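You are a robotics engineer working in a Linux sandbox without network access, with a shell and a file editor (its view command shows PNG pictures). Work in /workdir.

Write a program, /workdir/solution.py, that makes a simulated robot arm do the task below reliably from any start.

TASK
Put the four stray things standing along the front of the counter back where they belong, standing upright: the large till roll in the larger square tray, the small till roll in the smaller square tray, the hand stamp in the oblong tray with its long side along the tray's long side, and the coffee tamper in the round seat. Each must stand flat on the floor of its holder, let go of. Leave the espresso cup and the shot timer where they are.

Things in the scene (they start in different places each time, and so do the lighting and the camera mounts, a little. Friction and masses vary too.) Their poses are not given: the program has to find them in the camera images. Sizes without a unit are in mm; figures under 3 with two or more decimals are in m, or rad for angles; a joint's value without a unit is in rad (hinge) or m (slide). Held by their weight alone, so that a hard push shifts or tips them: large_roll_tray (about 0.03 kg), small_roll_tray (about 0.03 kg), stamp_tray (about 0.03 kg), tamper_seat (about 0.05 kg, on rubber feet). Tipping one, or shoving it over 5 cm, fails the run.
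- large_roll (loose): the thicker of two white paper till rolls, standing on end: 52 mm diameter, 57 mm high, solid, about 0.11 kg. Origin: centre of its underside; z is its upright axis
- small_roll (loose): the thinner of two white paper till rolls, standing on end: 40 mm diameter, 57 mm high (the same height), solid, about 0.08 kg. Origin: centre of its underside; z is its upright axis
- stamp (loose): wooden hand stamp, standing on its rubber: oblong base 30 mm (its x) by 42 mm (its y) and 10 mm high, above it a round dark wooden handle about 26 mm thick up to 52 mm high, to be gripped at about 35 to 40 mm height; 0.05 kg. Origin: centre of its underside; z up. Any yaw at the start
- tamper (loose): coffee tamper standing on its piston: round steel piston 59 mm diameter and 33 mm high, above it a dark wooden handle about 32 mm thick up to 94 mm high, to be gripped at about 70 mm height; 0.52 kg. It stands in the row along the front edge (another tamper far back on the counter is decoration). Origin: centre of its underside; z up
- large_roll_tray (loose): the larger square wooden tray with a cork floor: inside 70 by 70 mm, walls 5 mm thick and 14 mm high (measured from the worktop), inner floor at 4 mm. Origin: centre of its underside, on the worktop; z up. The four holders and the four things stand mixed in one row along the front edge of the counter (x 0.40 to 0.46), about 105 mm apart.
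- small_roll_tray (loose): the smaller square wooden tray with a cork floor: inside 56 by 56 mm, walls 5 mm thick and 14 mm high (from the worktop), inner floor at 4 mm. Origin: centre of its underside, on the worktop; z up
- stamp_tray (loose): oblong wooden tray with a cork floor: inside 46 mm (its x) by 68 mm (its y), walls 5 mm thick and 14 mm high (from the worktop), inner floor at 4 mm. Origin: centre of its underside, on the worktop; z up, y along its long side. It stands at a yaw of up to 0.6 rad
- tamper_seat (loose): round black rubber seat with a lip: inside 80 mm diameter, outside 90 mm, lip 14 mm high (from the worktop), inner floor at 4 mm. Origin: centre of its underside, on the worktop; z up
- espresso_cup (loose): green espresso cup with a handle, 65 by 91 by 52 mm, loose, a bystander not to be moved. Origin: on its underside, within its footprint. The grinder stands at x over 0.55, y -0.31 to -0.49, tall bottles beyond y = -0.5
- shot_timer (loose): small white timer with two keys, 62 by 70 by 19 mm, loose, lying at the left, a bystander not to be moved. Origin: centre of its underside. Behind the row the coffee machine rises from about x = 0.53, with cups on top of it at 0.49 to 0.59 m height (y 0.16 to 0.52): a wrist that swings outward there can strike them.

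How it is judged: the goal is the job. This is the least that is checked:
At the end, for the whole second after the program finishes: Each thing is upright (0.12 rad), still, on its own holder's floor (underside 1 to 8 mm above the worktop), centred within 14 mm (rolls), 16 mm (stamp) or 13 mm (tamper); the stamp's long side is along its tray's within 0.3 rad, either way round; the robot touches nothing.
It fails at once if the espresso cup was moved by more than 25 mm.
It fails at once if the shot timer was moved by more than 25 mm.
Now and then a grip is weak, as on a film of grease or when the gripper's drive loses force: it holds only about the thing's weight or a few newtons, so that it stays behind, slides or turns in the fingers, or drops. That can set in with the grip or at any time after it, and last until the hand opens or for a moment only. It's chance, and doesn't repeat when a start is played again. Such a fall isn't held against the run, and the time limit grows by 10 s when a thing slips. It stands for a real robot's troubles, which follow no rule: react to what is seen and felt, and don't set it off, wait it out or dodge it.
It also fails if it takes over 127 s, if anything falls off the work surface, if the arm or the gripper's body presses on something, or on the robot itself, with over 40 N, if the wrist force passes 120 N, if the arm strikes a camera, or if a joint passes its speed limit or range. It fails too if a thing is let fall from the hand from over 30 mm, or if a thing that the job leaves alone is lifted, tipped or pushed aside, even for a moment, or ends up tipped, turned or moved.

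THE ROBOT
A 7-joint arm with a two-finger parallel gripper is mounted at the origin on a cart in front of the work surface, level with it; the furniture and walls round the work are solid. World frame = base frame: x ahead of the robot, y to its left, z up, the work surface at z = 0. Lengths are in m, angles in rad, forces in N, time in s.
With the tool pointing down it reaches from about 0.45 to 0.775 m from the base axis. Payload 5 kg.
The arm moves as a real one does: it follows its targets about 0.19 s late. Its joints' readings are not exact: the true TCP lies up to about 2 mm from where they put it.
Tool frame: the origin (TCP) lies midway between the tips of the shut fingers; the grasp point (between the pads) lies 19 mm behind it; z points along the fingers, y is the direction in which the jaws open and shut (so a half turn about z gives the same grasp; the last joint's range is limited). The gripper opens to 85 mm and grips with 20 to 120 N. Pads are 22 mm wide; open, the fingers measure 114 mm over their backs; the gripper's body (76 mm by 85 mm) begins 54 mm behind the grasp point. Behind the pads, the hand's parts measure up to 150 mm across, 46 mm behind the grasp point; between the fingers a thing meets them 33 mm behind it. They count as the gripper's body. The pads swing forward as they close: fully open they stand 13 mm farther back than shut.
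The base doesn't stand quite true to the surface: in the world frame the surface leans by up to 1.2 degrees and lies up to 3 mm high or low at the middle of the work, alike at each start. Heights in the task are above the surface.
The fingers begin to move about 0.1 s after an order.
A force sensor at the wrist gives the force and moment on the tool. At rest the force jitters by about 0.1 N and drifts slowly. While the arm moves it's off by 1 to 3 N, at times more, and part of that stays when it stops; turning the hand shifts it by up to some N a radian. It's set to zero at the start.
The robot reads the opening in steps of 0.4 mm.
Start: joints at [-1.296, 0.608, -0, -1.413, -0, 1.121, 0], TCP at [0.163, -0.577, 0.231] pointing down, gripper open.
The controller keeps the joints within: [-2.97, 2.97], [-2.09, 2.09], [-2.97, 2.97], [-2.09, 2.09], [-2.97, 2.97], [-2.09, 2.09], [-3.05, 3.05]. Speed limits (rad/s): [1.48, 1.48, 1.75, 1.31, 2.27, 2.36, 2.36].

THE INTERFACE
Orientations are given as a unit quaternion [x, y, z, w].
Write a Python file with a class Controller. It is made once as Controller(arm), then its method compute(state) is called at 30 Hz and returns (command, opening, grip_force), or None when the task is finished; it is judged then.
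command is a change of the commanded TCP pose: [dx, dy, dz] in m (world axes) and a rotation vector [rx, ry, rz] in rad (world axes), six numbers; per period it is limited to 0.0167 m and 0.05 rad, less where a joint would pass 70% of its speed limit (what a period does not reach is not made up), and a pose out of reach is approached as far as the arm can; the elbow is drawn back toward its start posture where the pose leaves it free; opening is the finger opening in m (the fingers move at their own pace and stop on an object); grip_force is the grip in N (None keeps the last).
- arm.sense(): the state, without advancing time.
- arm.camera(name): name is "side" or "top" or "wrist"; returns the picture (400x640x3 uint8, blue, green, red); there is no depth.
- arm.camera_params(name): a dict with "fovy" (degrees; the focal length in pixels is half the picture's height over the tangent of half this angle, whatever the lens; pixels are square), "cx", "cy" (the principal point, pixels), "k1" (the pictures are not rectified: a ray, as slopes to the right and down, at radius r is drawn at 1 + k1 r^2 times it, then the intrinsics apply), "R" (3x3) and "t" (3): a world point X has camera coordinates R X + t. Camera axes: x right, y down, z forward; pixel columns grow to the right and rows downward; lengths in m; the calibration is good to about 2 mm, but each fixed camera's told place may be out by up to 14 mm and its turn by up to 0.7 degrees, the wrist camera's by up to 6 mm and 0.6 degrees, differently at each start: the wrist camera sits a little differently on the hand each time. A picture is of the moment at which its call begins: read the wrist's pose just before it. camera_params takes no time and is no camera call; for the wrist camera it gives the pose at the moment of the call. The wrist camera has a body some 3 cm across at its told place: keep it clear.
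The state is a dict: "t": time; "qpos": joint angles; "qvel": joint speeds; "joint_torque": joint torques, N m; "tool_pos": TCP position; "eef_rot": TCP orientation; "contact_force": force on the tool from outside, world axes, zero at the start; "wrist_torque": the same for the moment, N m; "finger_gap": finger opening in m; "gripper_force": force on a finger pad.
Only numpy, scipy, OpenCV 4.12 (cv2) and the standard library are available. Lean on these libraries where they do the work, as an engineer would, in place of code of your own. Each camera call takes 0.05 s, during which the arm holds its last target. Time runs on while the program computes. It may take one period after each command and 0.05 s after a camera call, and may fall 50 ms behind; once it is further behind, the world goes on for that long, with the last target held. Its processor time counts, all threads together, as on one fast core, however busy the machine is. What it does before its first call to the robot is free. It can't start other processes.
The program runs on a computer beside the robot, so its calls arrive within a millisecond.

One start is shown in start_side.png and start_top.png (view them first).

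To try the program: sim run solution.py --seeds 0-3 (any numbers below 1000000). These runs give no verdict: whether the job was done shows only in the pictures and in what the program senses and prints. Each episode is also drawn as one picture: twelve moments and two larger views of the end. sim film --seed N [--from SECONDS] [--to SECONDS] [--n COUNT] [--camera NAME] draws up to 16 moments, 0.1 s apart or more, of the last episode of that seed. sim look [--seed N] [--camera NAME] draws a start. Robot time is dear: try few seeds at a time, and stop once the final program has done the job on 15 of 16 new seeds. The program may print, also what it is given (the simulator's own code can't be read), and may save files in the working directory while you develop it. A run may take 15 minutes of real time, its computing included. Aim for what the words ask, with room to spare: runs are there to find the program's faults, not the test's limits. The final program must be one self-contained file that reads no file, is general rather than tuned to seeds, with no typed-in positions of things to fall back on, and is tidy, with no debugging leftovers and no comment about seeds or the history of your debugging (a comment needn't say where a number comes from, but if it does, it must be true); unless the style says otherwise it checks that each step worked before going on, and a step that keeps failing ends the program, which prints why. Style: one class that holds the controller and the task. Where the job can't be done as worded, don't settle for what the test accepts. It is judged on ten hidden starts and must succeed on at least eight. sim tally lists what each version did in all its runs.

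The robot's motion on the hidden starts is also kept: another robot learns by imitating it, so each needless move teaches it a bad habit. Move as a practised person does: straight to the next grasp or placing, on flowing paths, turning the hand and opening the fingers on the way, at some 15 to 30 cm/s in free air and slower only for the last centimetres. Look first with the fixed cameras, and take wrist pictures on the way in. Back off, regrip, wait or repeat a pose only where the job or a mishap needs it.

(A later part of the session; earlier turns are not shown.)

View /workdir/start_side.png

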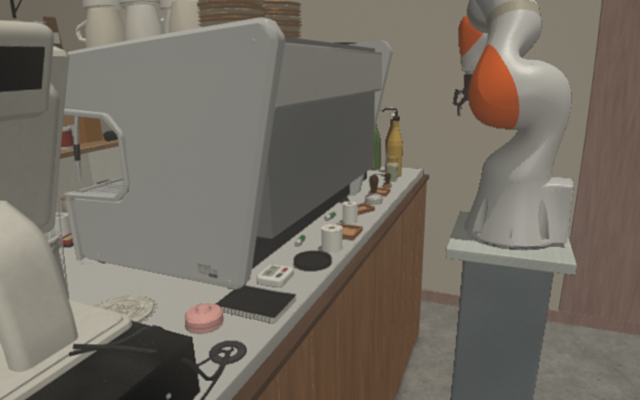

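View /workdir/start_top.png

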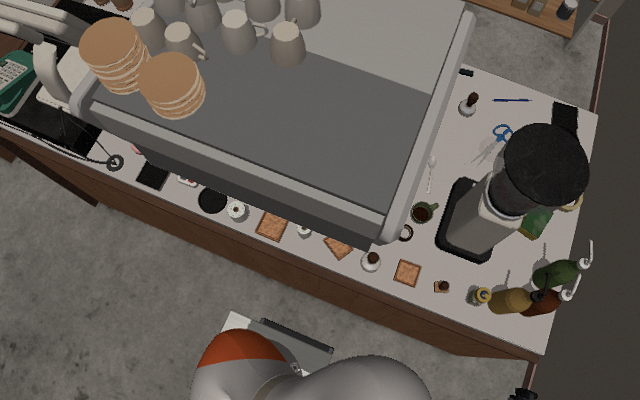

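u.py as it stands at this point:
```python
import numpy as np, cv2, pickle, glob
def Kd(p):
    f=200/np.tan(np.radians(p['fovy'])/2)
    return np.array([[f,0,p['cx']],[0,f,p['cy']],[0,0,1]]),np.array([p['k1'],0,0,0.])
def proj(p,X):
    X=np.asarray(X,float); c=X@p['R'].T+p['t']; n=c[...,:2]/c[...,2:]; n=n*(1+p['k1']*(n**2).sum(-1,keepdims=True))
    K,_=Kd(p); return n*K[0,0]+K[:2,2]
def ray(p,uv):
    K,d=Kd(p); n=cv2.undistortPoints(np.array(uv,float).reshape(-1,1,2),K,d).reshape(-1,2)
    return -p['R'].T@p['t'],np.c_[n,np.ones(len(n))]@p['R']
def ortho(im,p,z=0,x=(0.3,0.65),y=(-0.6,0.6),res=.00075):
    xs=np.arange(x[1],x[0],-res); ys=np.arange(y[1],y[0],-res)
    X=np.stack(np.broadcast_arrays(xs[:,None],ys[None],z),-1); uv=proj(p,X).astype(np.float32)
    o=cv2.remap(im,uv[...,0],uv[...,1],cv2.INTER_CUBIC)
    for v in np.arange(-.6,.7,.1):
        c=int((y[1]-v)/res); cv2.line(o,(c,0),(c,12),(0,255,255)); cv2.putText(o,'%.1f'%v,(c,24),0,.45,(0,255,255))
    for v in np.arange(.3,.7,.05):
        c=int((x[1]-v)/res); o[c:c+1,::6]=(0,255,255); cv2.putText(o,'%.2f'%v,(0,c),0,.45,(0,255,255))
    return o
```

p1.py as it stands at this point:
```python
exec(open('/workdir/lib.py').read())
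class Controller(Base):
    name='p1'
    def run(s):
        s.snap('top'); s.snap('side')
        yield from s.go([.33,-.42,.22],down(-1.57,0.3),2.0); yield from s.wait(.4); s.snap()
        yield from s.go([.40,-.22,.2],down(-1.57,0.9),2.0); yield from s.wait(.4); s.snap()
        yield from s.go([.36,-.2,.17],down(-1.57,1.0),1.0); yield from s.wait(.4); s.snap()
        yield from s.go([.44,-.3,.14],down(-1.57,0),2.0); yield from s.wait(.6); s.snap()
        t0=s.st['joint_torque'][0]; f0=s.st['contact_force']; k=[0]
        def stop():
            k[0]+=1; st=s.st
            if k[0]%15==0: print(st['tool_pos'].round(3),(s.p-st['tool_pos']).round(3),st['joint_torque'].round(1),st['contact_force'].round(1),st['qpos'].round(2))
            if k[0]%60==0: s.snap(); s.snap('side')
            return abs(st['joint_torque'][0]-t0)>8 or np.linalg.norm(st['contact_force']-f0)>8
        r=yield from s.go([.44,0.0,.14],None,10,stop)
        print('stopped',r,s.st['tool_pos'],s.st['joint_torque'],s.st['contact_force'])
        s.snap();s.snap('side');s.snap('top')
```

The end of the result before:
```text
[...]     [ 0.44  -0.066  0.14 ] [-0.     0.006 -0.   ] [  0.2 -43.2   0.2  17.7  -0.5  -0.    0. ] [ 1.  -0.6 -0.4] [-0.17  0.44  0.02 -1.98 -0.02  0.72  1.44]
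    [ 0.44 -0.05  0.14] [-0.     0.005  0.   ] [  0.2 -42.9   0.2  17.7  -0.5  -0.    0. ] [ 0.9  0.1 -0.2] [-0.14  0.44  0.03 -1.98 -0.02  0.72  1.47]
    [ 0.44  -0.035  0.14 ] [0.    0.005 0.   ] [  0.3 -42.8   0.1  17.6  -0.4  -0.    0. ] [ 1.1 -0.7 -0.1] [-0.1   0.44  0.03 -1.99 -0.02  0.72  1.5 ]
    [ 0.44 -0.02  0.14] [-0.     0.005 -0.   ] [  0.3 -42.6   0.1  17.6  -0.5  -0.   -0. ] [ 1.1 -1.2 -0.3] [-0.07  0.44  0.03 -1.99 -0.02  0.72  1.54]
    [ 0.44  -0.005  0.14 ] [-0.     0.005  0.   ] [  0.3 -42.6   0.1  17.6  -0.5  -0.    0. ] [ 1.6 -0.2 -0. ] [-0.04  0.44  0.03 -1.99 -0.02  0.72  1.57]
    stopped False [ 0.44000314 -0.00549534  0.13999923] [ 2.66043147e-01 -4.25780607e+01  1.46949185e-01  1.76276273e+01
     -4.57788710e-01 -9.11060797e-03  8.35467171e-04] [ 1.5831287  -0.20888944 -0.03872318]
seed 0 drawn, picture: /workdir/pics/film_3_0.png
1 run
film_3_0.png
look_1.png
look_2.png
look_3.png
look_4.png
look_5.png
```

```bash
cd /workdir; python3 -c "
from u import *
P,L=pickle.load(open(sorted(glob.glob('d/p1*'))[-1],'rb'))
ims=[p[0] for p in P[2:]]
print(len(ims))
ims=ims[:4]+ims[4:14:2]+ims[-3:]
cv2.imwrite('m.png',np.vstack([np.hstack(ims[i:i+3]) for i in range(0,12,3)]))
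"
```

View /workdir/m.png

```text
17
```

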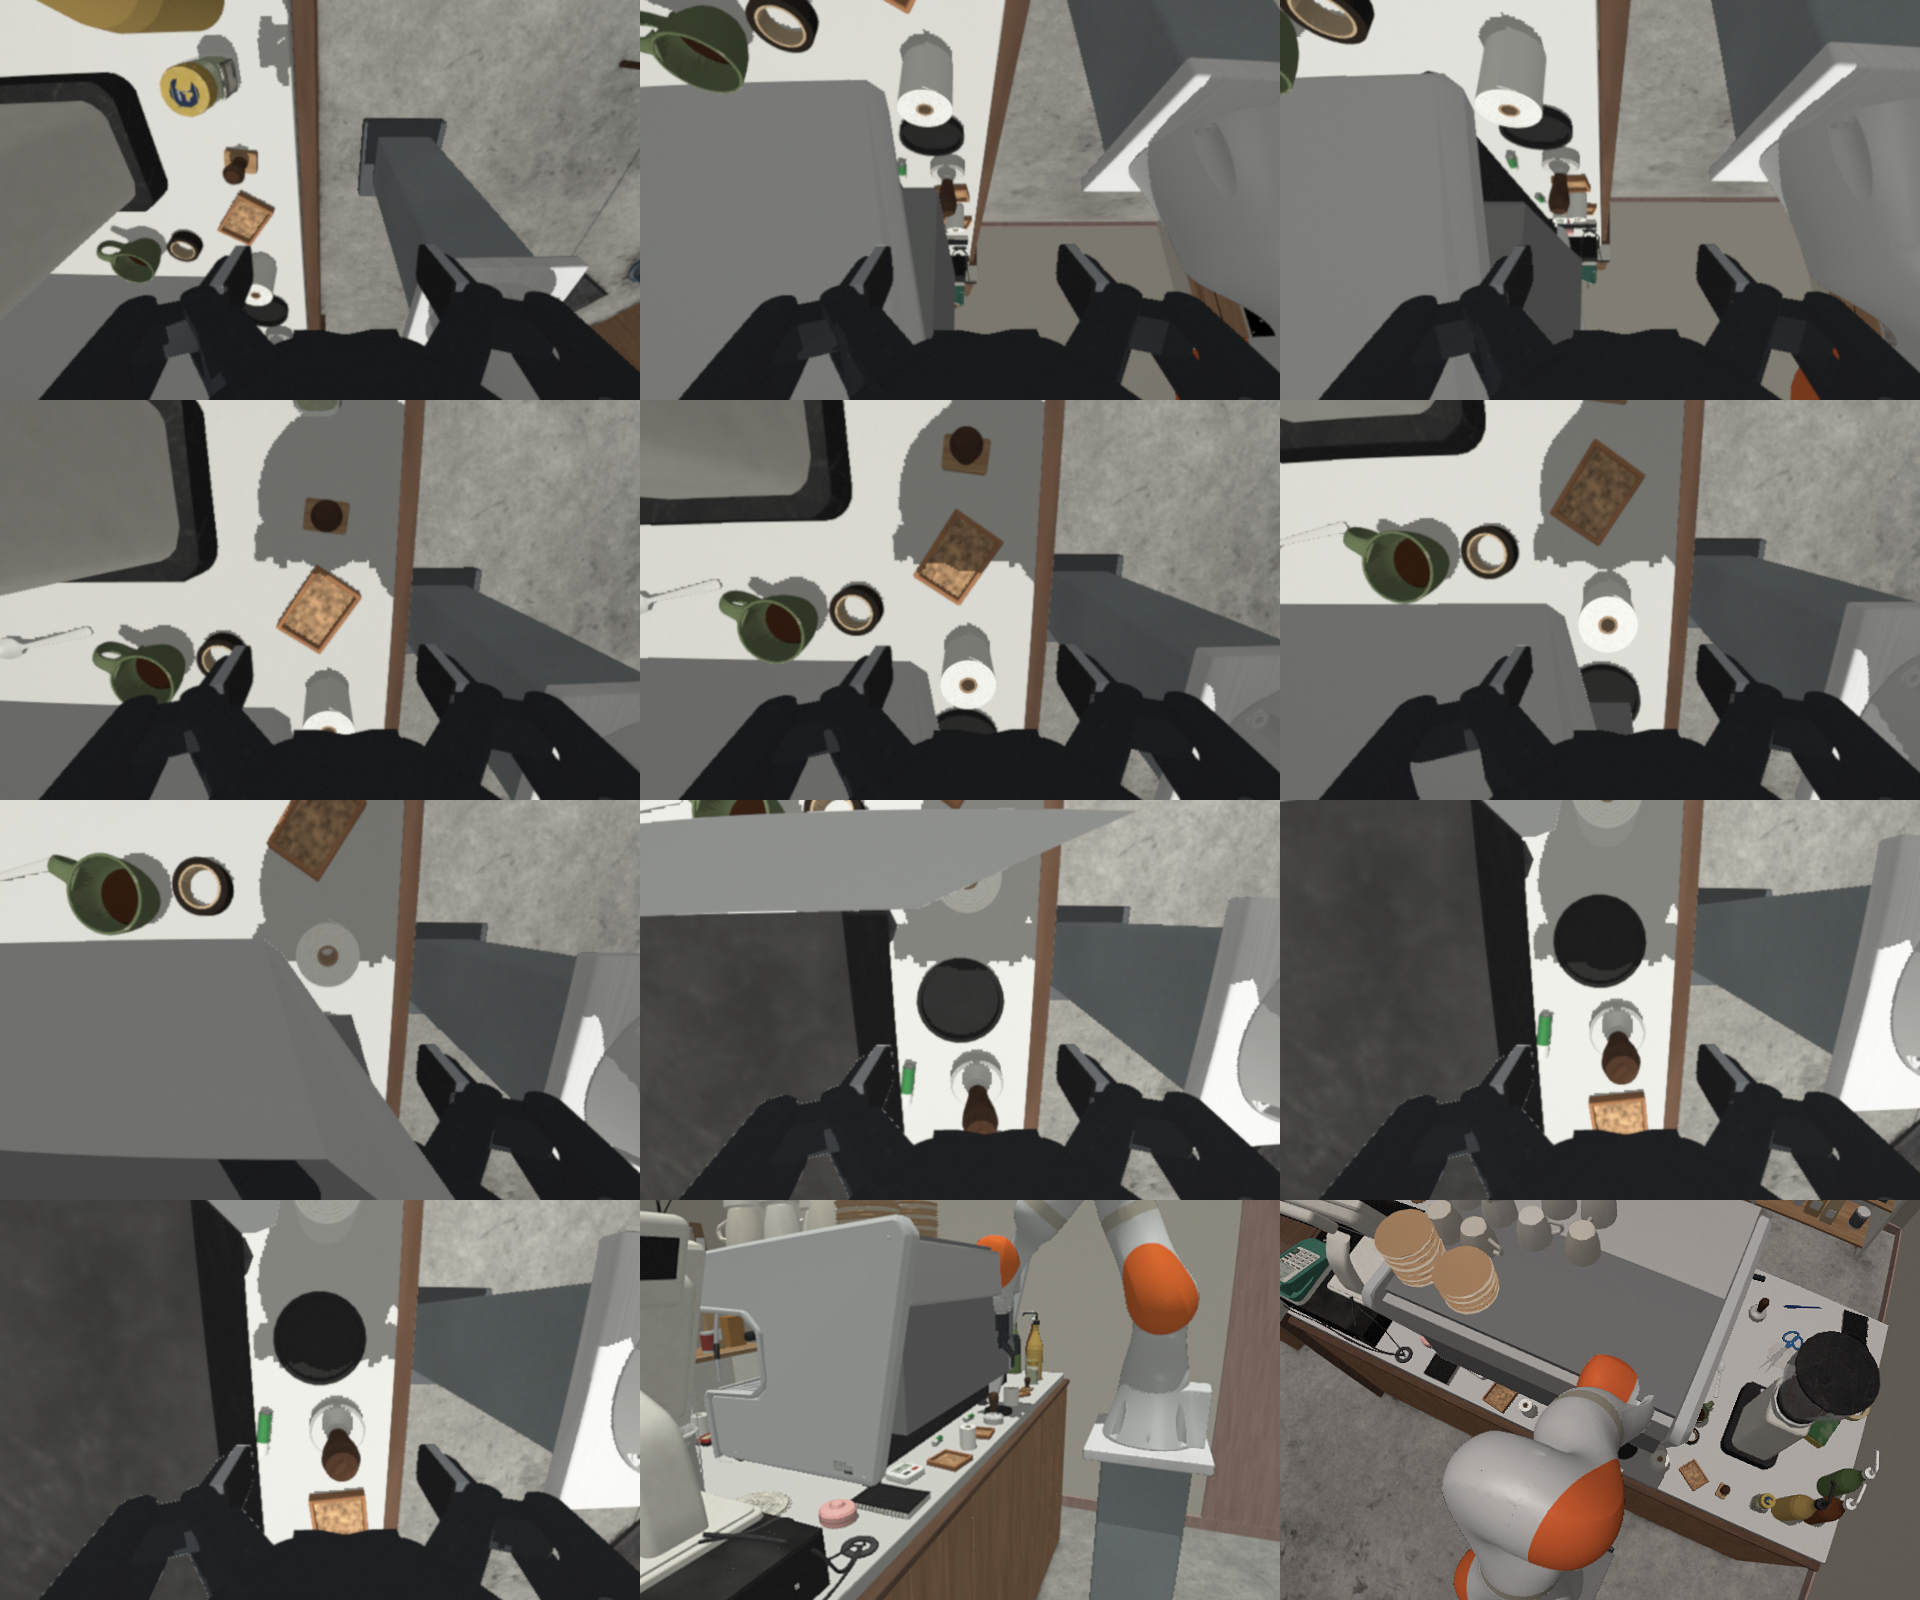

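```bash
cd /workdir; cat > p2.py <<'E'
exec(open('/workdir/lib.py').read())
import os
class Controller(Base):
    name='p2'
    def shoot(s,g,n):
        for i,c in enumerate(g):
            if i%n==n-1: s.snap()
            yield c
    def run(s):
        s.snap('top'); s.snap('side'); s.snap()
        yield from s.shoot(s.go([.43,-.37,.13],down(-3.1),2.4),12)
        for y in np.arange(-.265,.38,.105):
            x=.45-.2*y*y
            yield from s.shoot(s.go([x,y,.13],down(max(-3.1,np.arctan2(y,x)-2.85)),.6),12)
        yield from s.wait(.5); s.snap(); print(s.st['qpos'],s.p-s.st['tool_pos'])
        if not os.path.exists('/workdir/d/probed'):
            open('/workdir/d/probed','w')
            def mk():
                t0=s.st['joint_torque'].copy(); f0=s.st['contact_force']; h=[]
                def stop():
                    h.append(s.st['joint_torque']); 
                    return np.abs(h[-1]-h[max(0,len(h)-6)]).max()>5 or np.linalg.norm(s.st['contact_force']-f0)>8
                return stop
            for p,yaw,e in [([.44,.27,.13],-2.2,[.52,.27,.13]),([.44,.27,.13],-2.2,[.44,.27,.22]),([.45,0,.12],-1.57,[.52,0,.12])]:
                yield from s.go(p,down(yaw),1.5); yield from s.wait(.4)
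                r=yield from s.go(e,None,3.5,mk()); print(r,s.st['tool_pos'],s.st['contact_force'])
                yield from s.go(p,None,.6)
E
sim run p2.py --seeds 0-2; for s in 4 5 6 7 8 9 10 11; do sim look --seed $s --camera top; done
```

```text
seed 0: stopped at 12.05 s: the arm or the gripper's body pressed on something with over 40 N (arm wrist2 on cups_on_machine_c0) (12.05 s)
  peaks (forces smoothed over 0.04 s; joint_speed as a share of its limit): {'wrist_N': 1.71, 'joint_speed': 0.57}
  printed:
    [ 0.63037555  0.66184111  0.1133057  -1.62814885 -0.09201722  0.85678483
      2.91901094] [-5.67290944e-06  1.67802880e-04  1.55046999e-05]
    True [0.48493734 0.27015891 0.1297444 ] [ 4.02426351 -3.5266586  -0.59609171]
seed 1: ran (9.25 s)
  peaks (forces smoothed over 0.04 s; joint_speed as a share of its limit): {'wrist_N': 1.71, 'joint_speed': 0.57}
  printed:
    [ 0.6308379   0.66181523  0.11264192 -1.62808232 -0.09152333  0.85686496
      2.91865633] [-2.14940842e-05  1.79878283e-04 -5.72939773e-07]
seed 2: ran (9.25 s)
  peaks (forces smoothed over 0.04 s; joint_speed as a share of its limit): {'wrist_N': 1.7, 'joint_speed': 0.57}
  printed:
    [ 0.63155546  0.66173556  0.1116423  -1.62813919 -0.09072124  0.85677451
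      2.91808596] [-1.24782626e-05  1.85240534e-04 -3.83954262e-07]
seed 0 drawn, picture: /workdir/pics/film_6_0.png
seed 1 drawn, picture: /workdir/pics/film_6_1.png
seed 2 drawn, picture: /workdir/pics/film_6_2.png
3 run
picture: /workdir/pics/look_6.png
picture: /workdir/pics/look_7.png
picture: /workdir/pics/look_8.png
picture: /workdir/pics/look_9.png
picture: /workdir/pics/look_10.png
picture: /workdir/pics/look_11.png
picture: /workdir/pics/look_12.png
picture: /workdir/pics/look_13.png
```

```bash
cd /workdir; ls d; python3 -c "
from u import *
for k,f in enumerate(sorted(glob.glob('d/p2*'))):
    P,L=pickle.load(open(f,'rb'))
    ims=[p[0] for p in P[2:]]
    print(len(ims)); ims+= [ims[0]*0]*3
    cv2.imwrite('m%d.png'%k,np.vstack([np.hstack(ims[i:i+3]) for i in range(0,15,3)]))
ims=[cv2.imread(f'pics/look_{i}.png') for i in range(6,14)]
cv2.imwrite('m.png',np.vstack([np.hstack([cv2.resize(i[150:320,160:500],None,fx=2.6,fy=2.6,interpolation=cv2.INTER_CUBIC) for i in ims[k:k+2]]) for k in (0,2,4,6)]))
"
```

View /workdir/m0.png

View /workdir/m1.png

View /workdir/m.png

```text
p1_1799221803614.pkl
p2_1799221936784.pkl
p2_1799221941579.pkl
probed
start_1799221687495.pkl
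start_1799221687548.pkl
15
15
```

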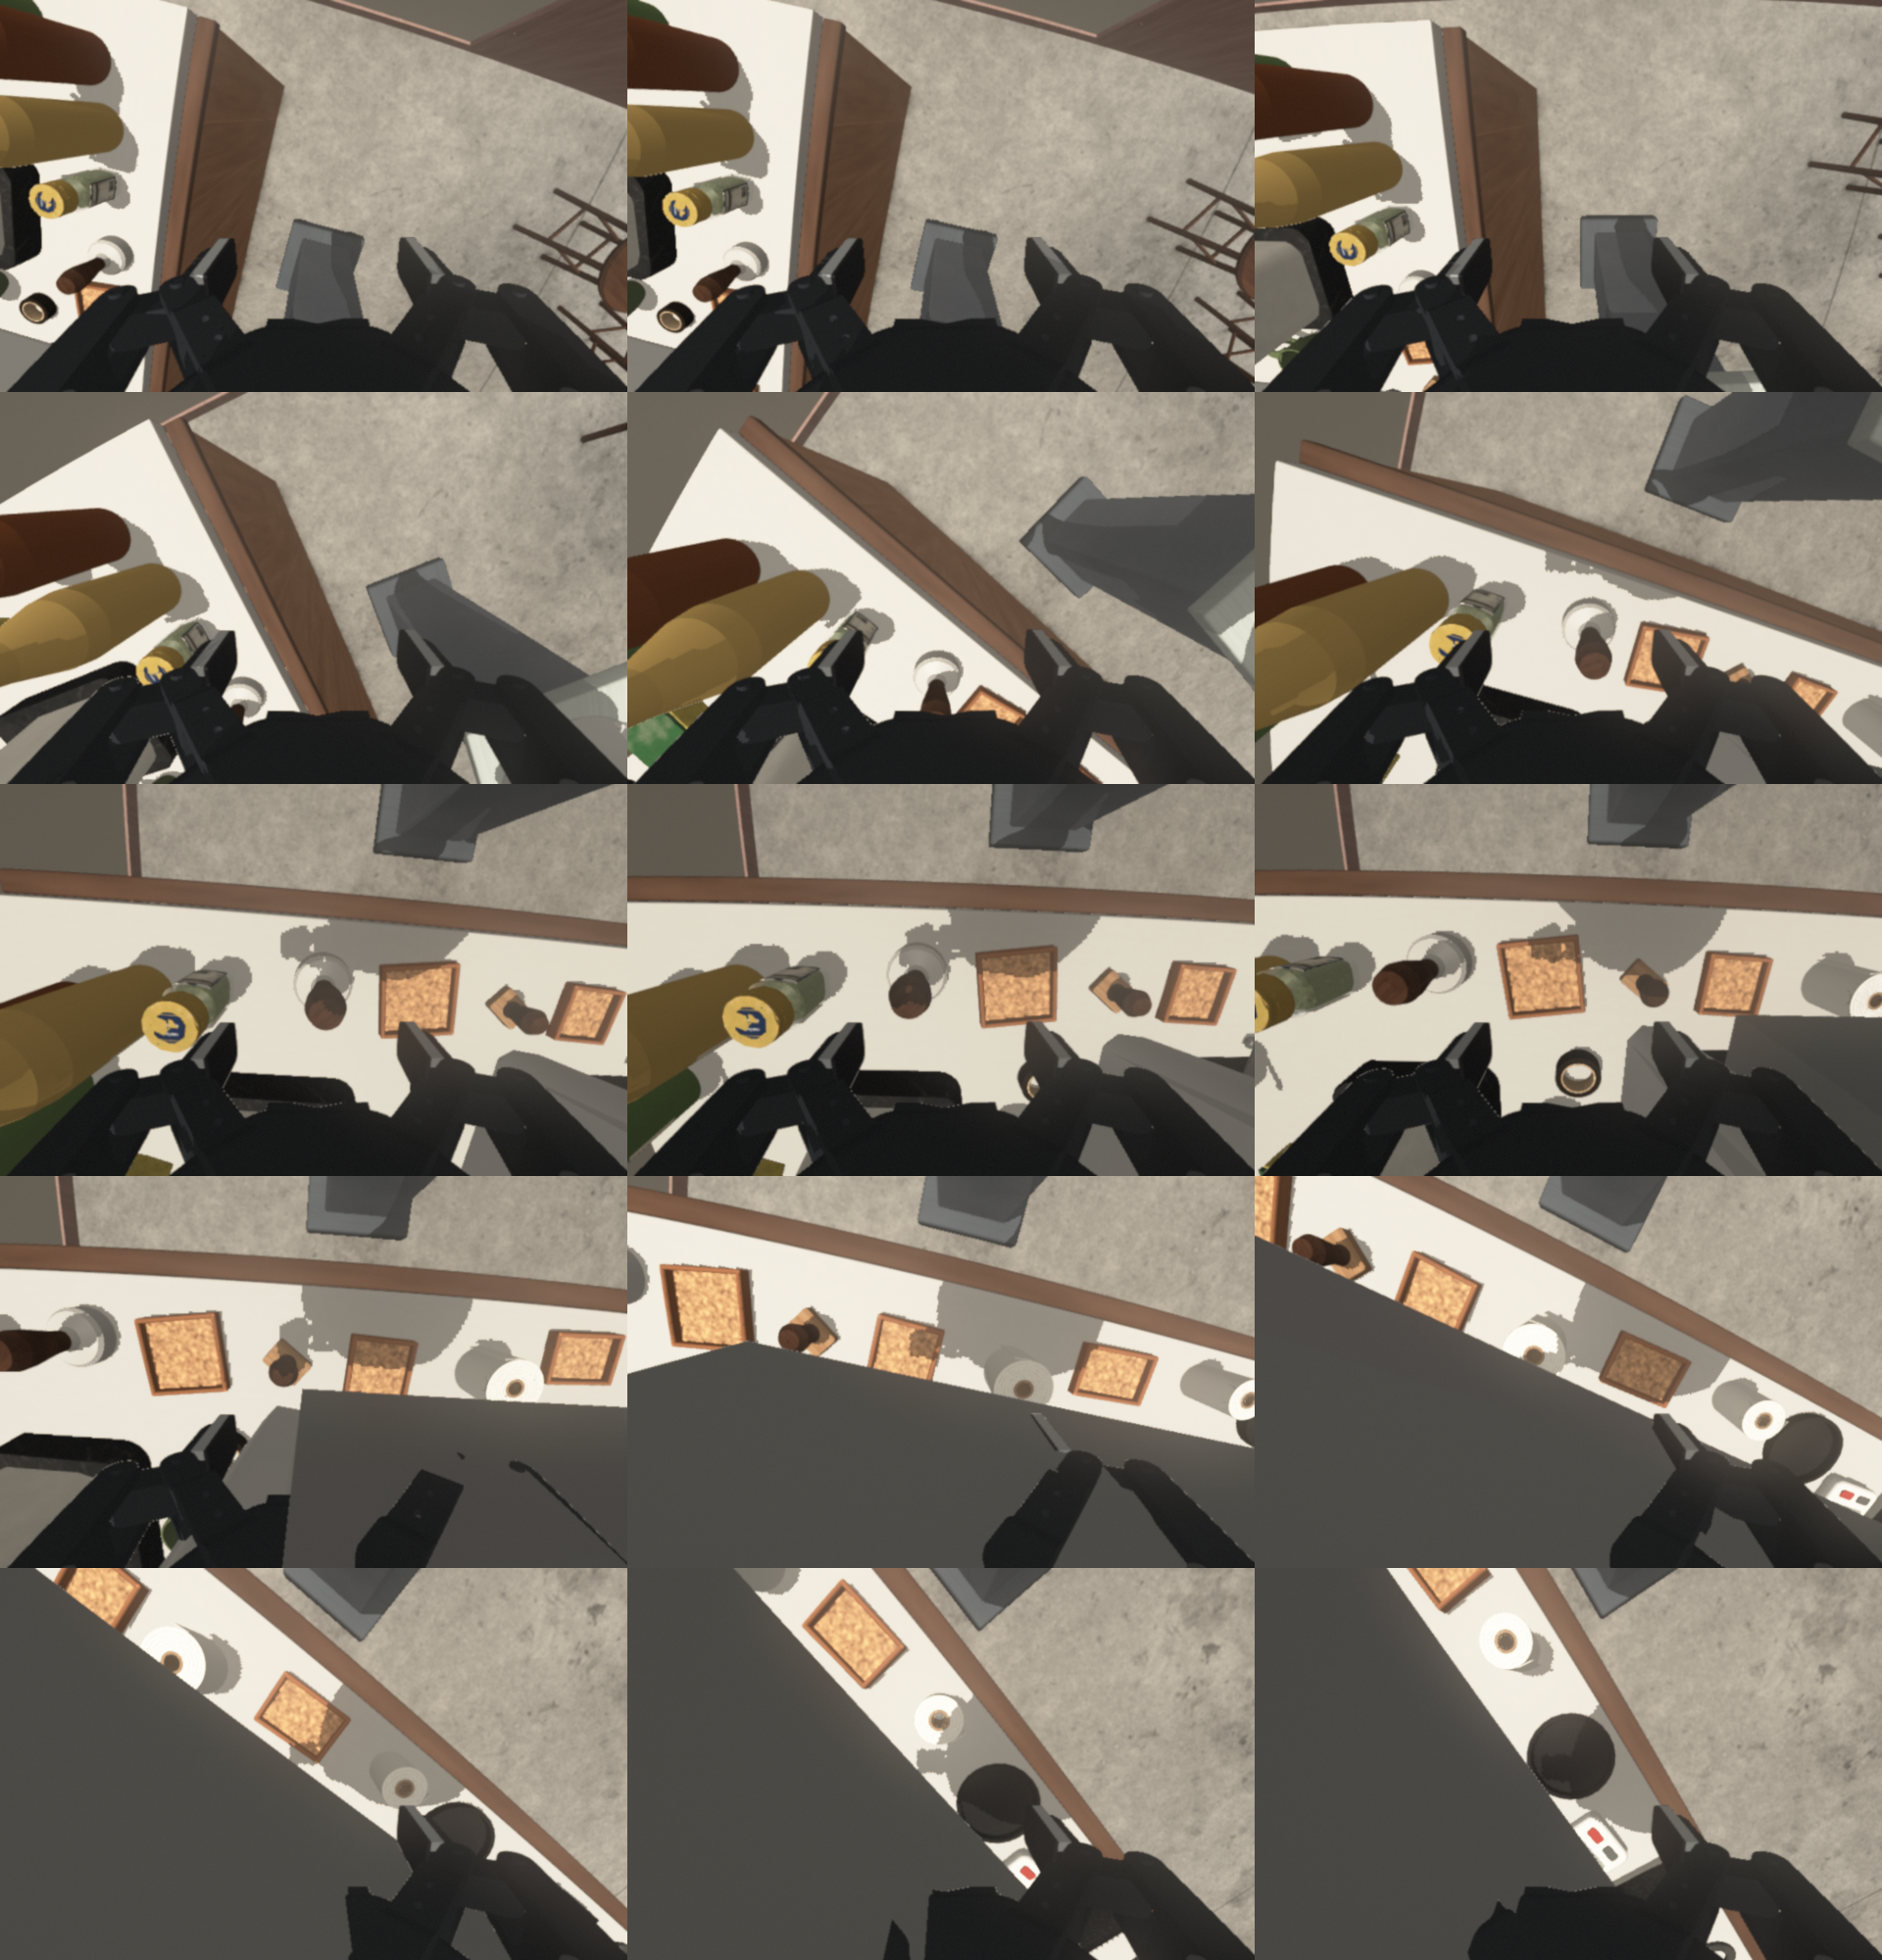

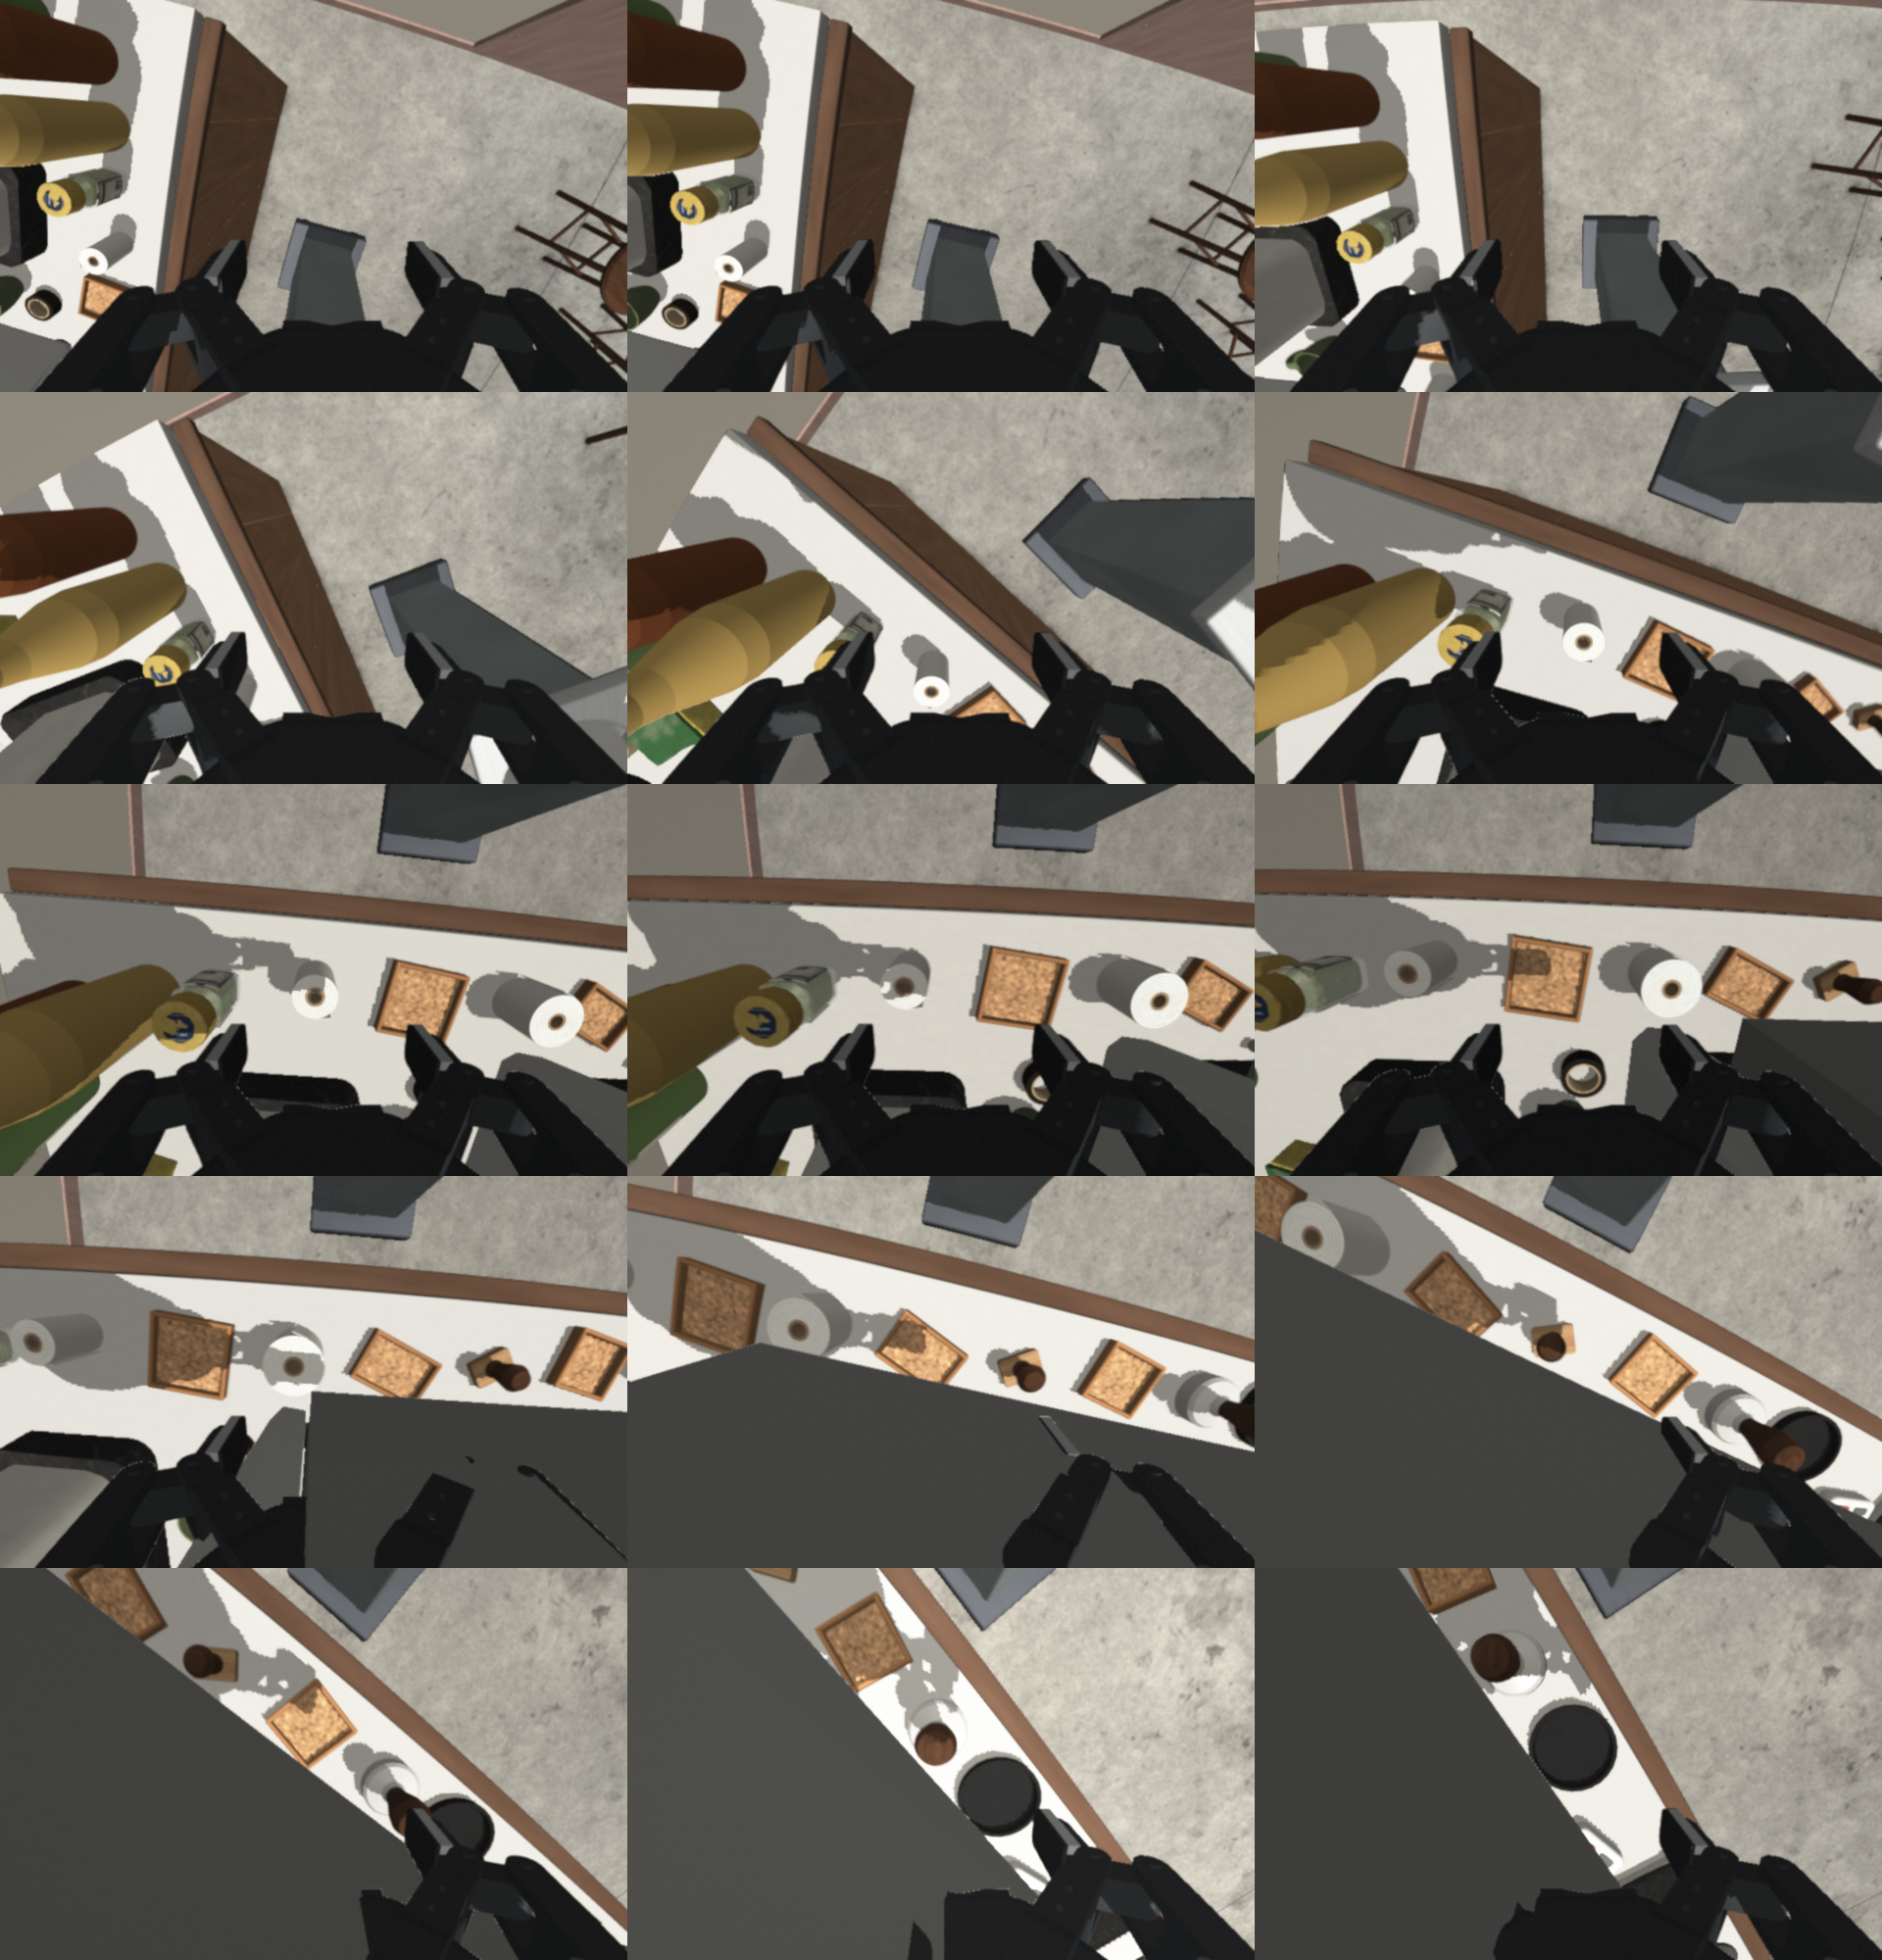

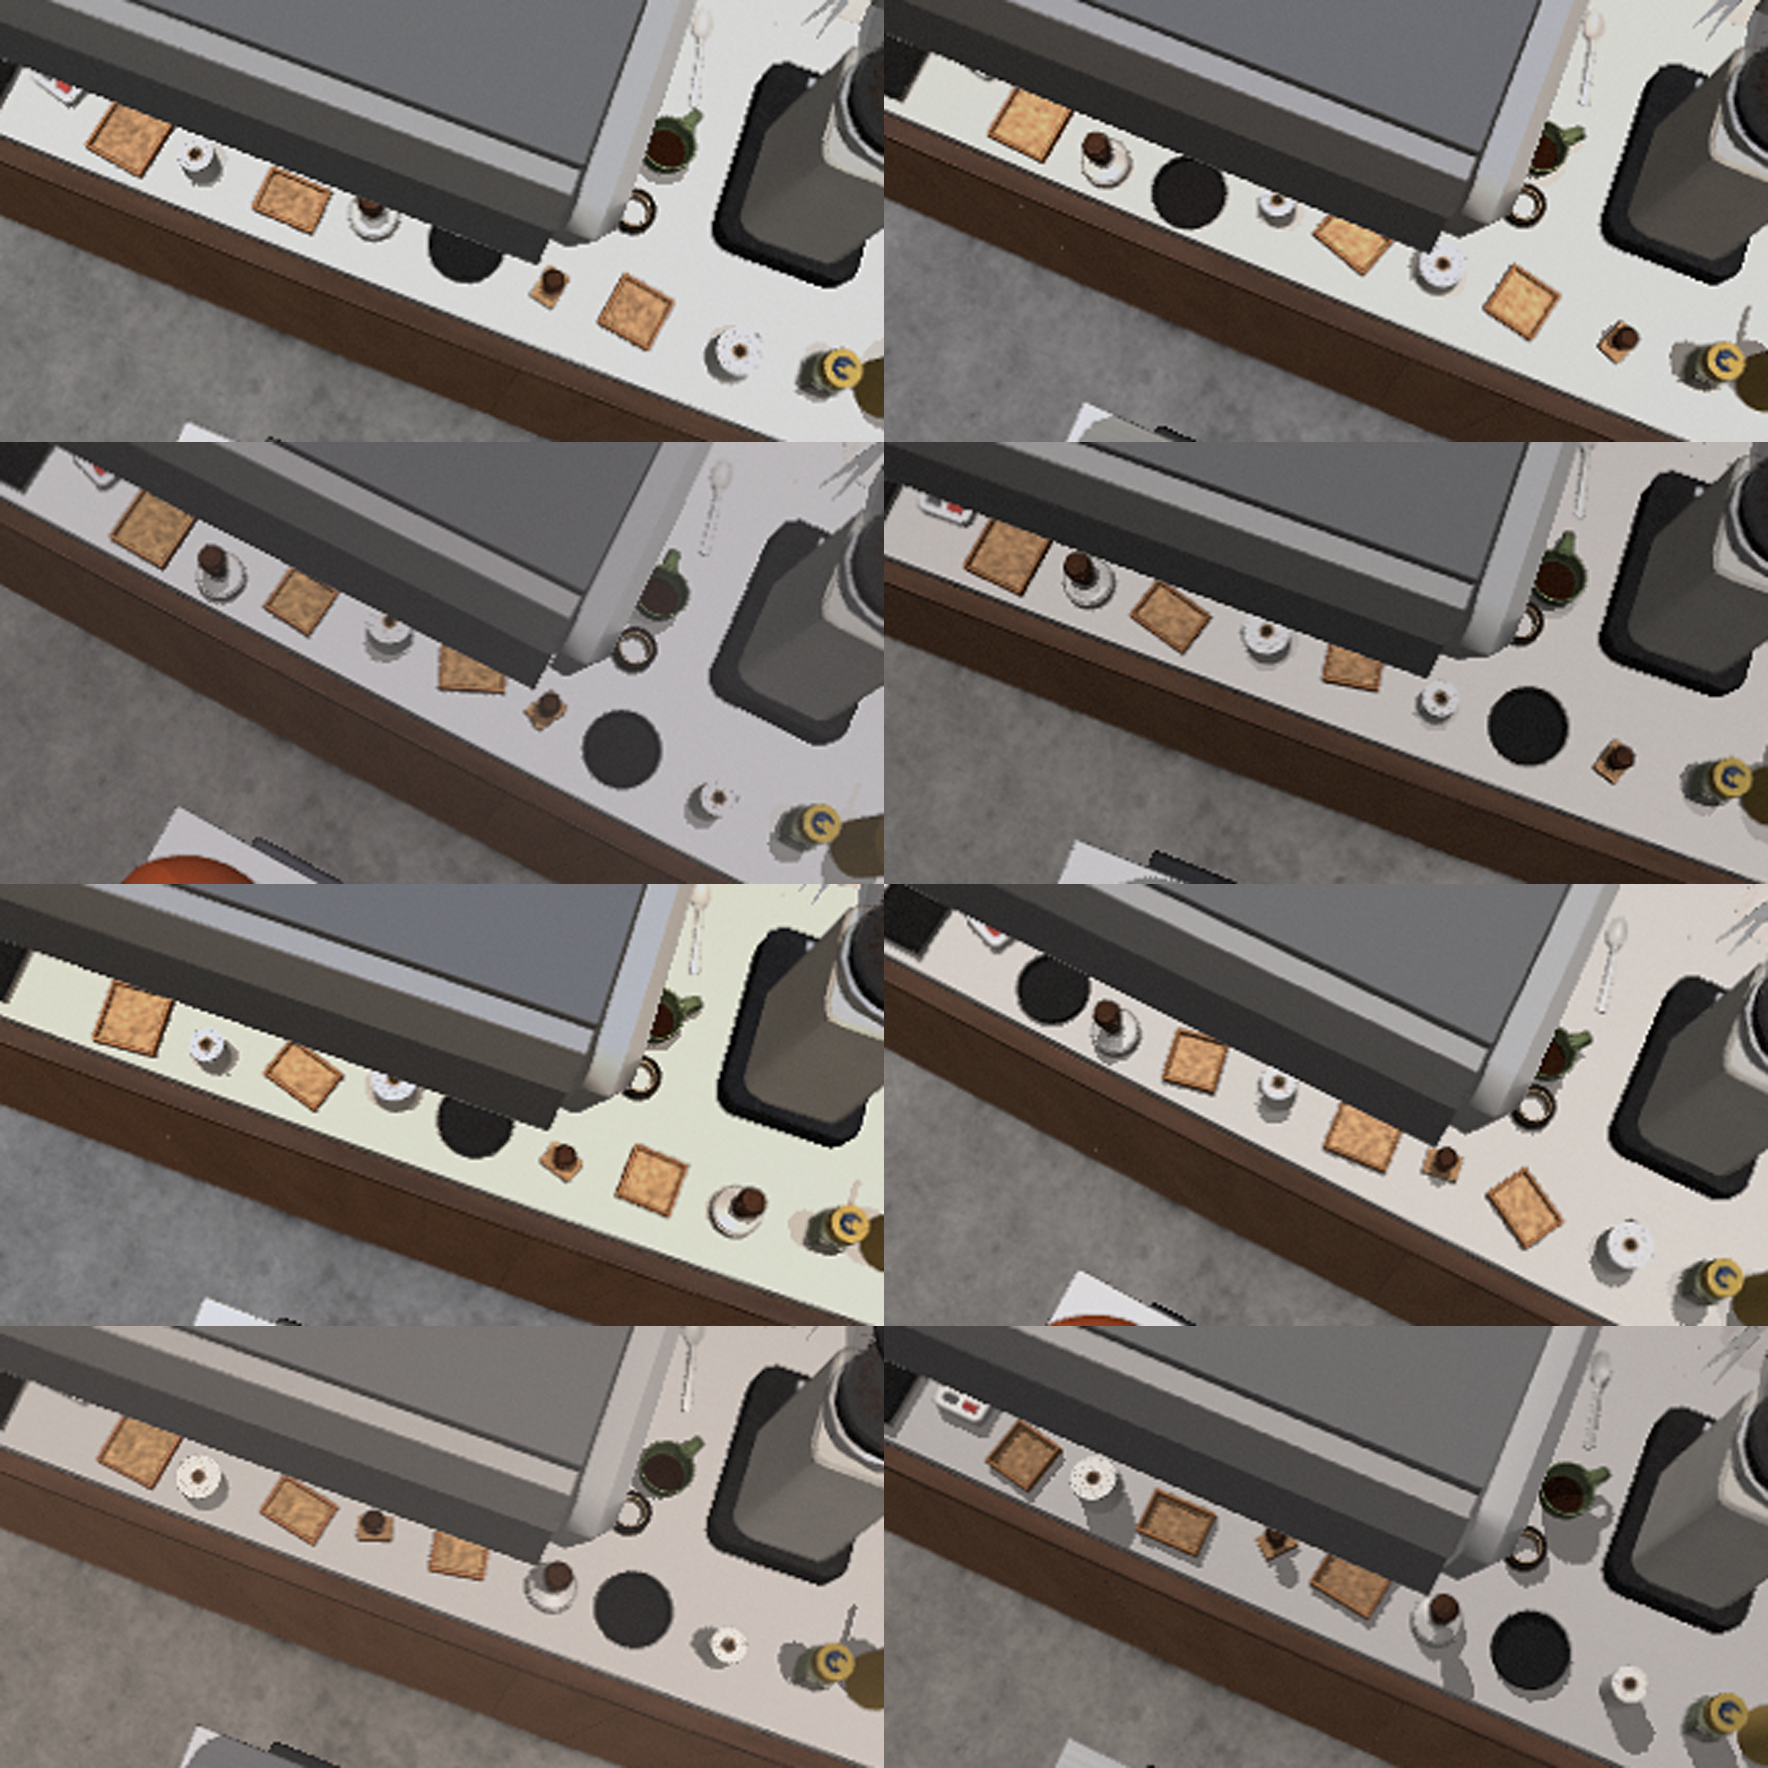

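```bash
cd /workdir; python3 -c "
from u import *
F=[pickle.load(open(f,'rb'))[0] for f in sorted(glob.glob('d/p2*'))]
P1=pickle.load(open(glob.glob('d/p1*')[0],'rb'))[0]
z=lambda im,x,y,w=110:cv2.resize(im[y:y+w,x:x+w],(440,440),interpolation=cv2.INTER_CUBIC)
g=lambda im:(255*(im/255)**.6).astype('uint8')
rows=[[z(F[0][10][0],110,130),z(F[0][2][0],40,215),z(F[1][10][0],530,140),z(F[0][8][0],470,170)],
[g(z(F[0][2][0],170,215)),g(z(F[0][2][0],380,215)),g(z(F[1][2][0],170,215)),g(z(F[1][2][0],380,215))],
[z(P1[3][0],260,130),z(F[1][11][0],240,130),z(F[1][15][0],270,110),z(F[1][14][0],160,50)]]
cv2.imwrite('m.png',np.vstack([np.hstack(r) for r in rows]))
"
```

View /workdir/m.png

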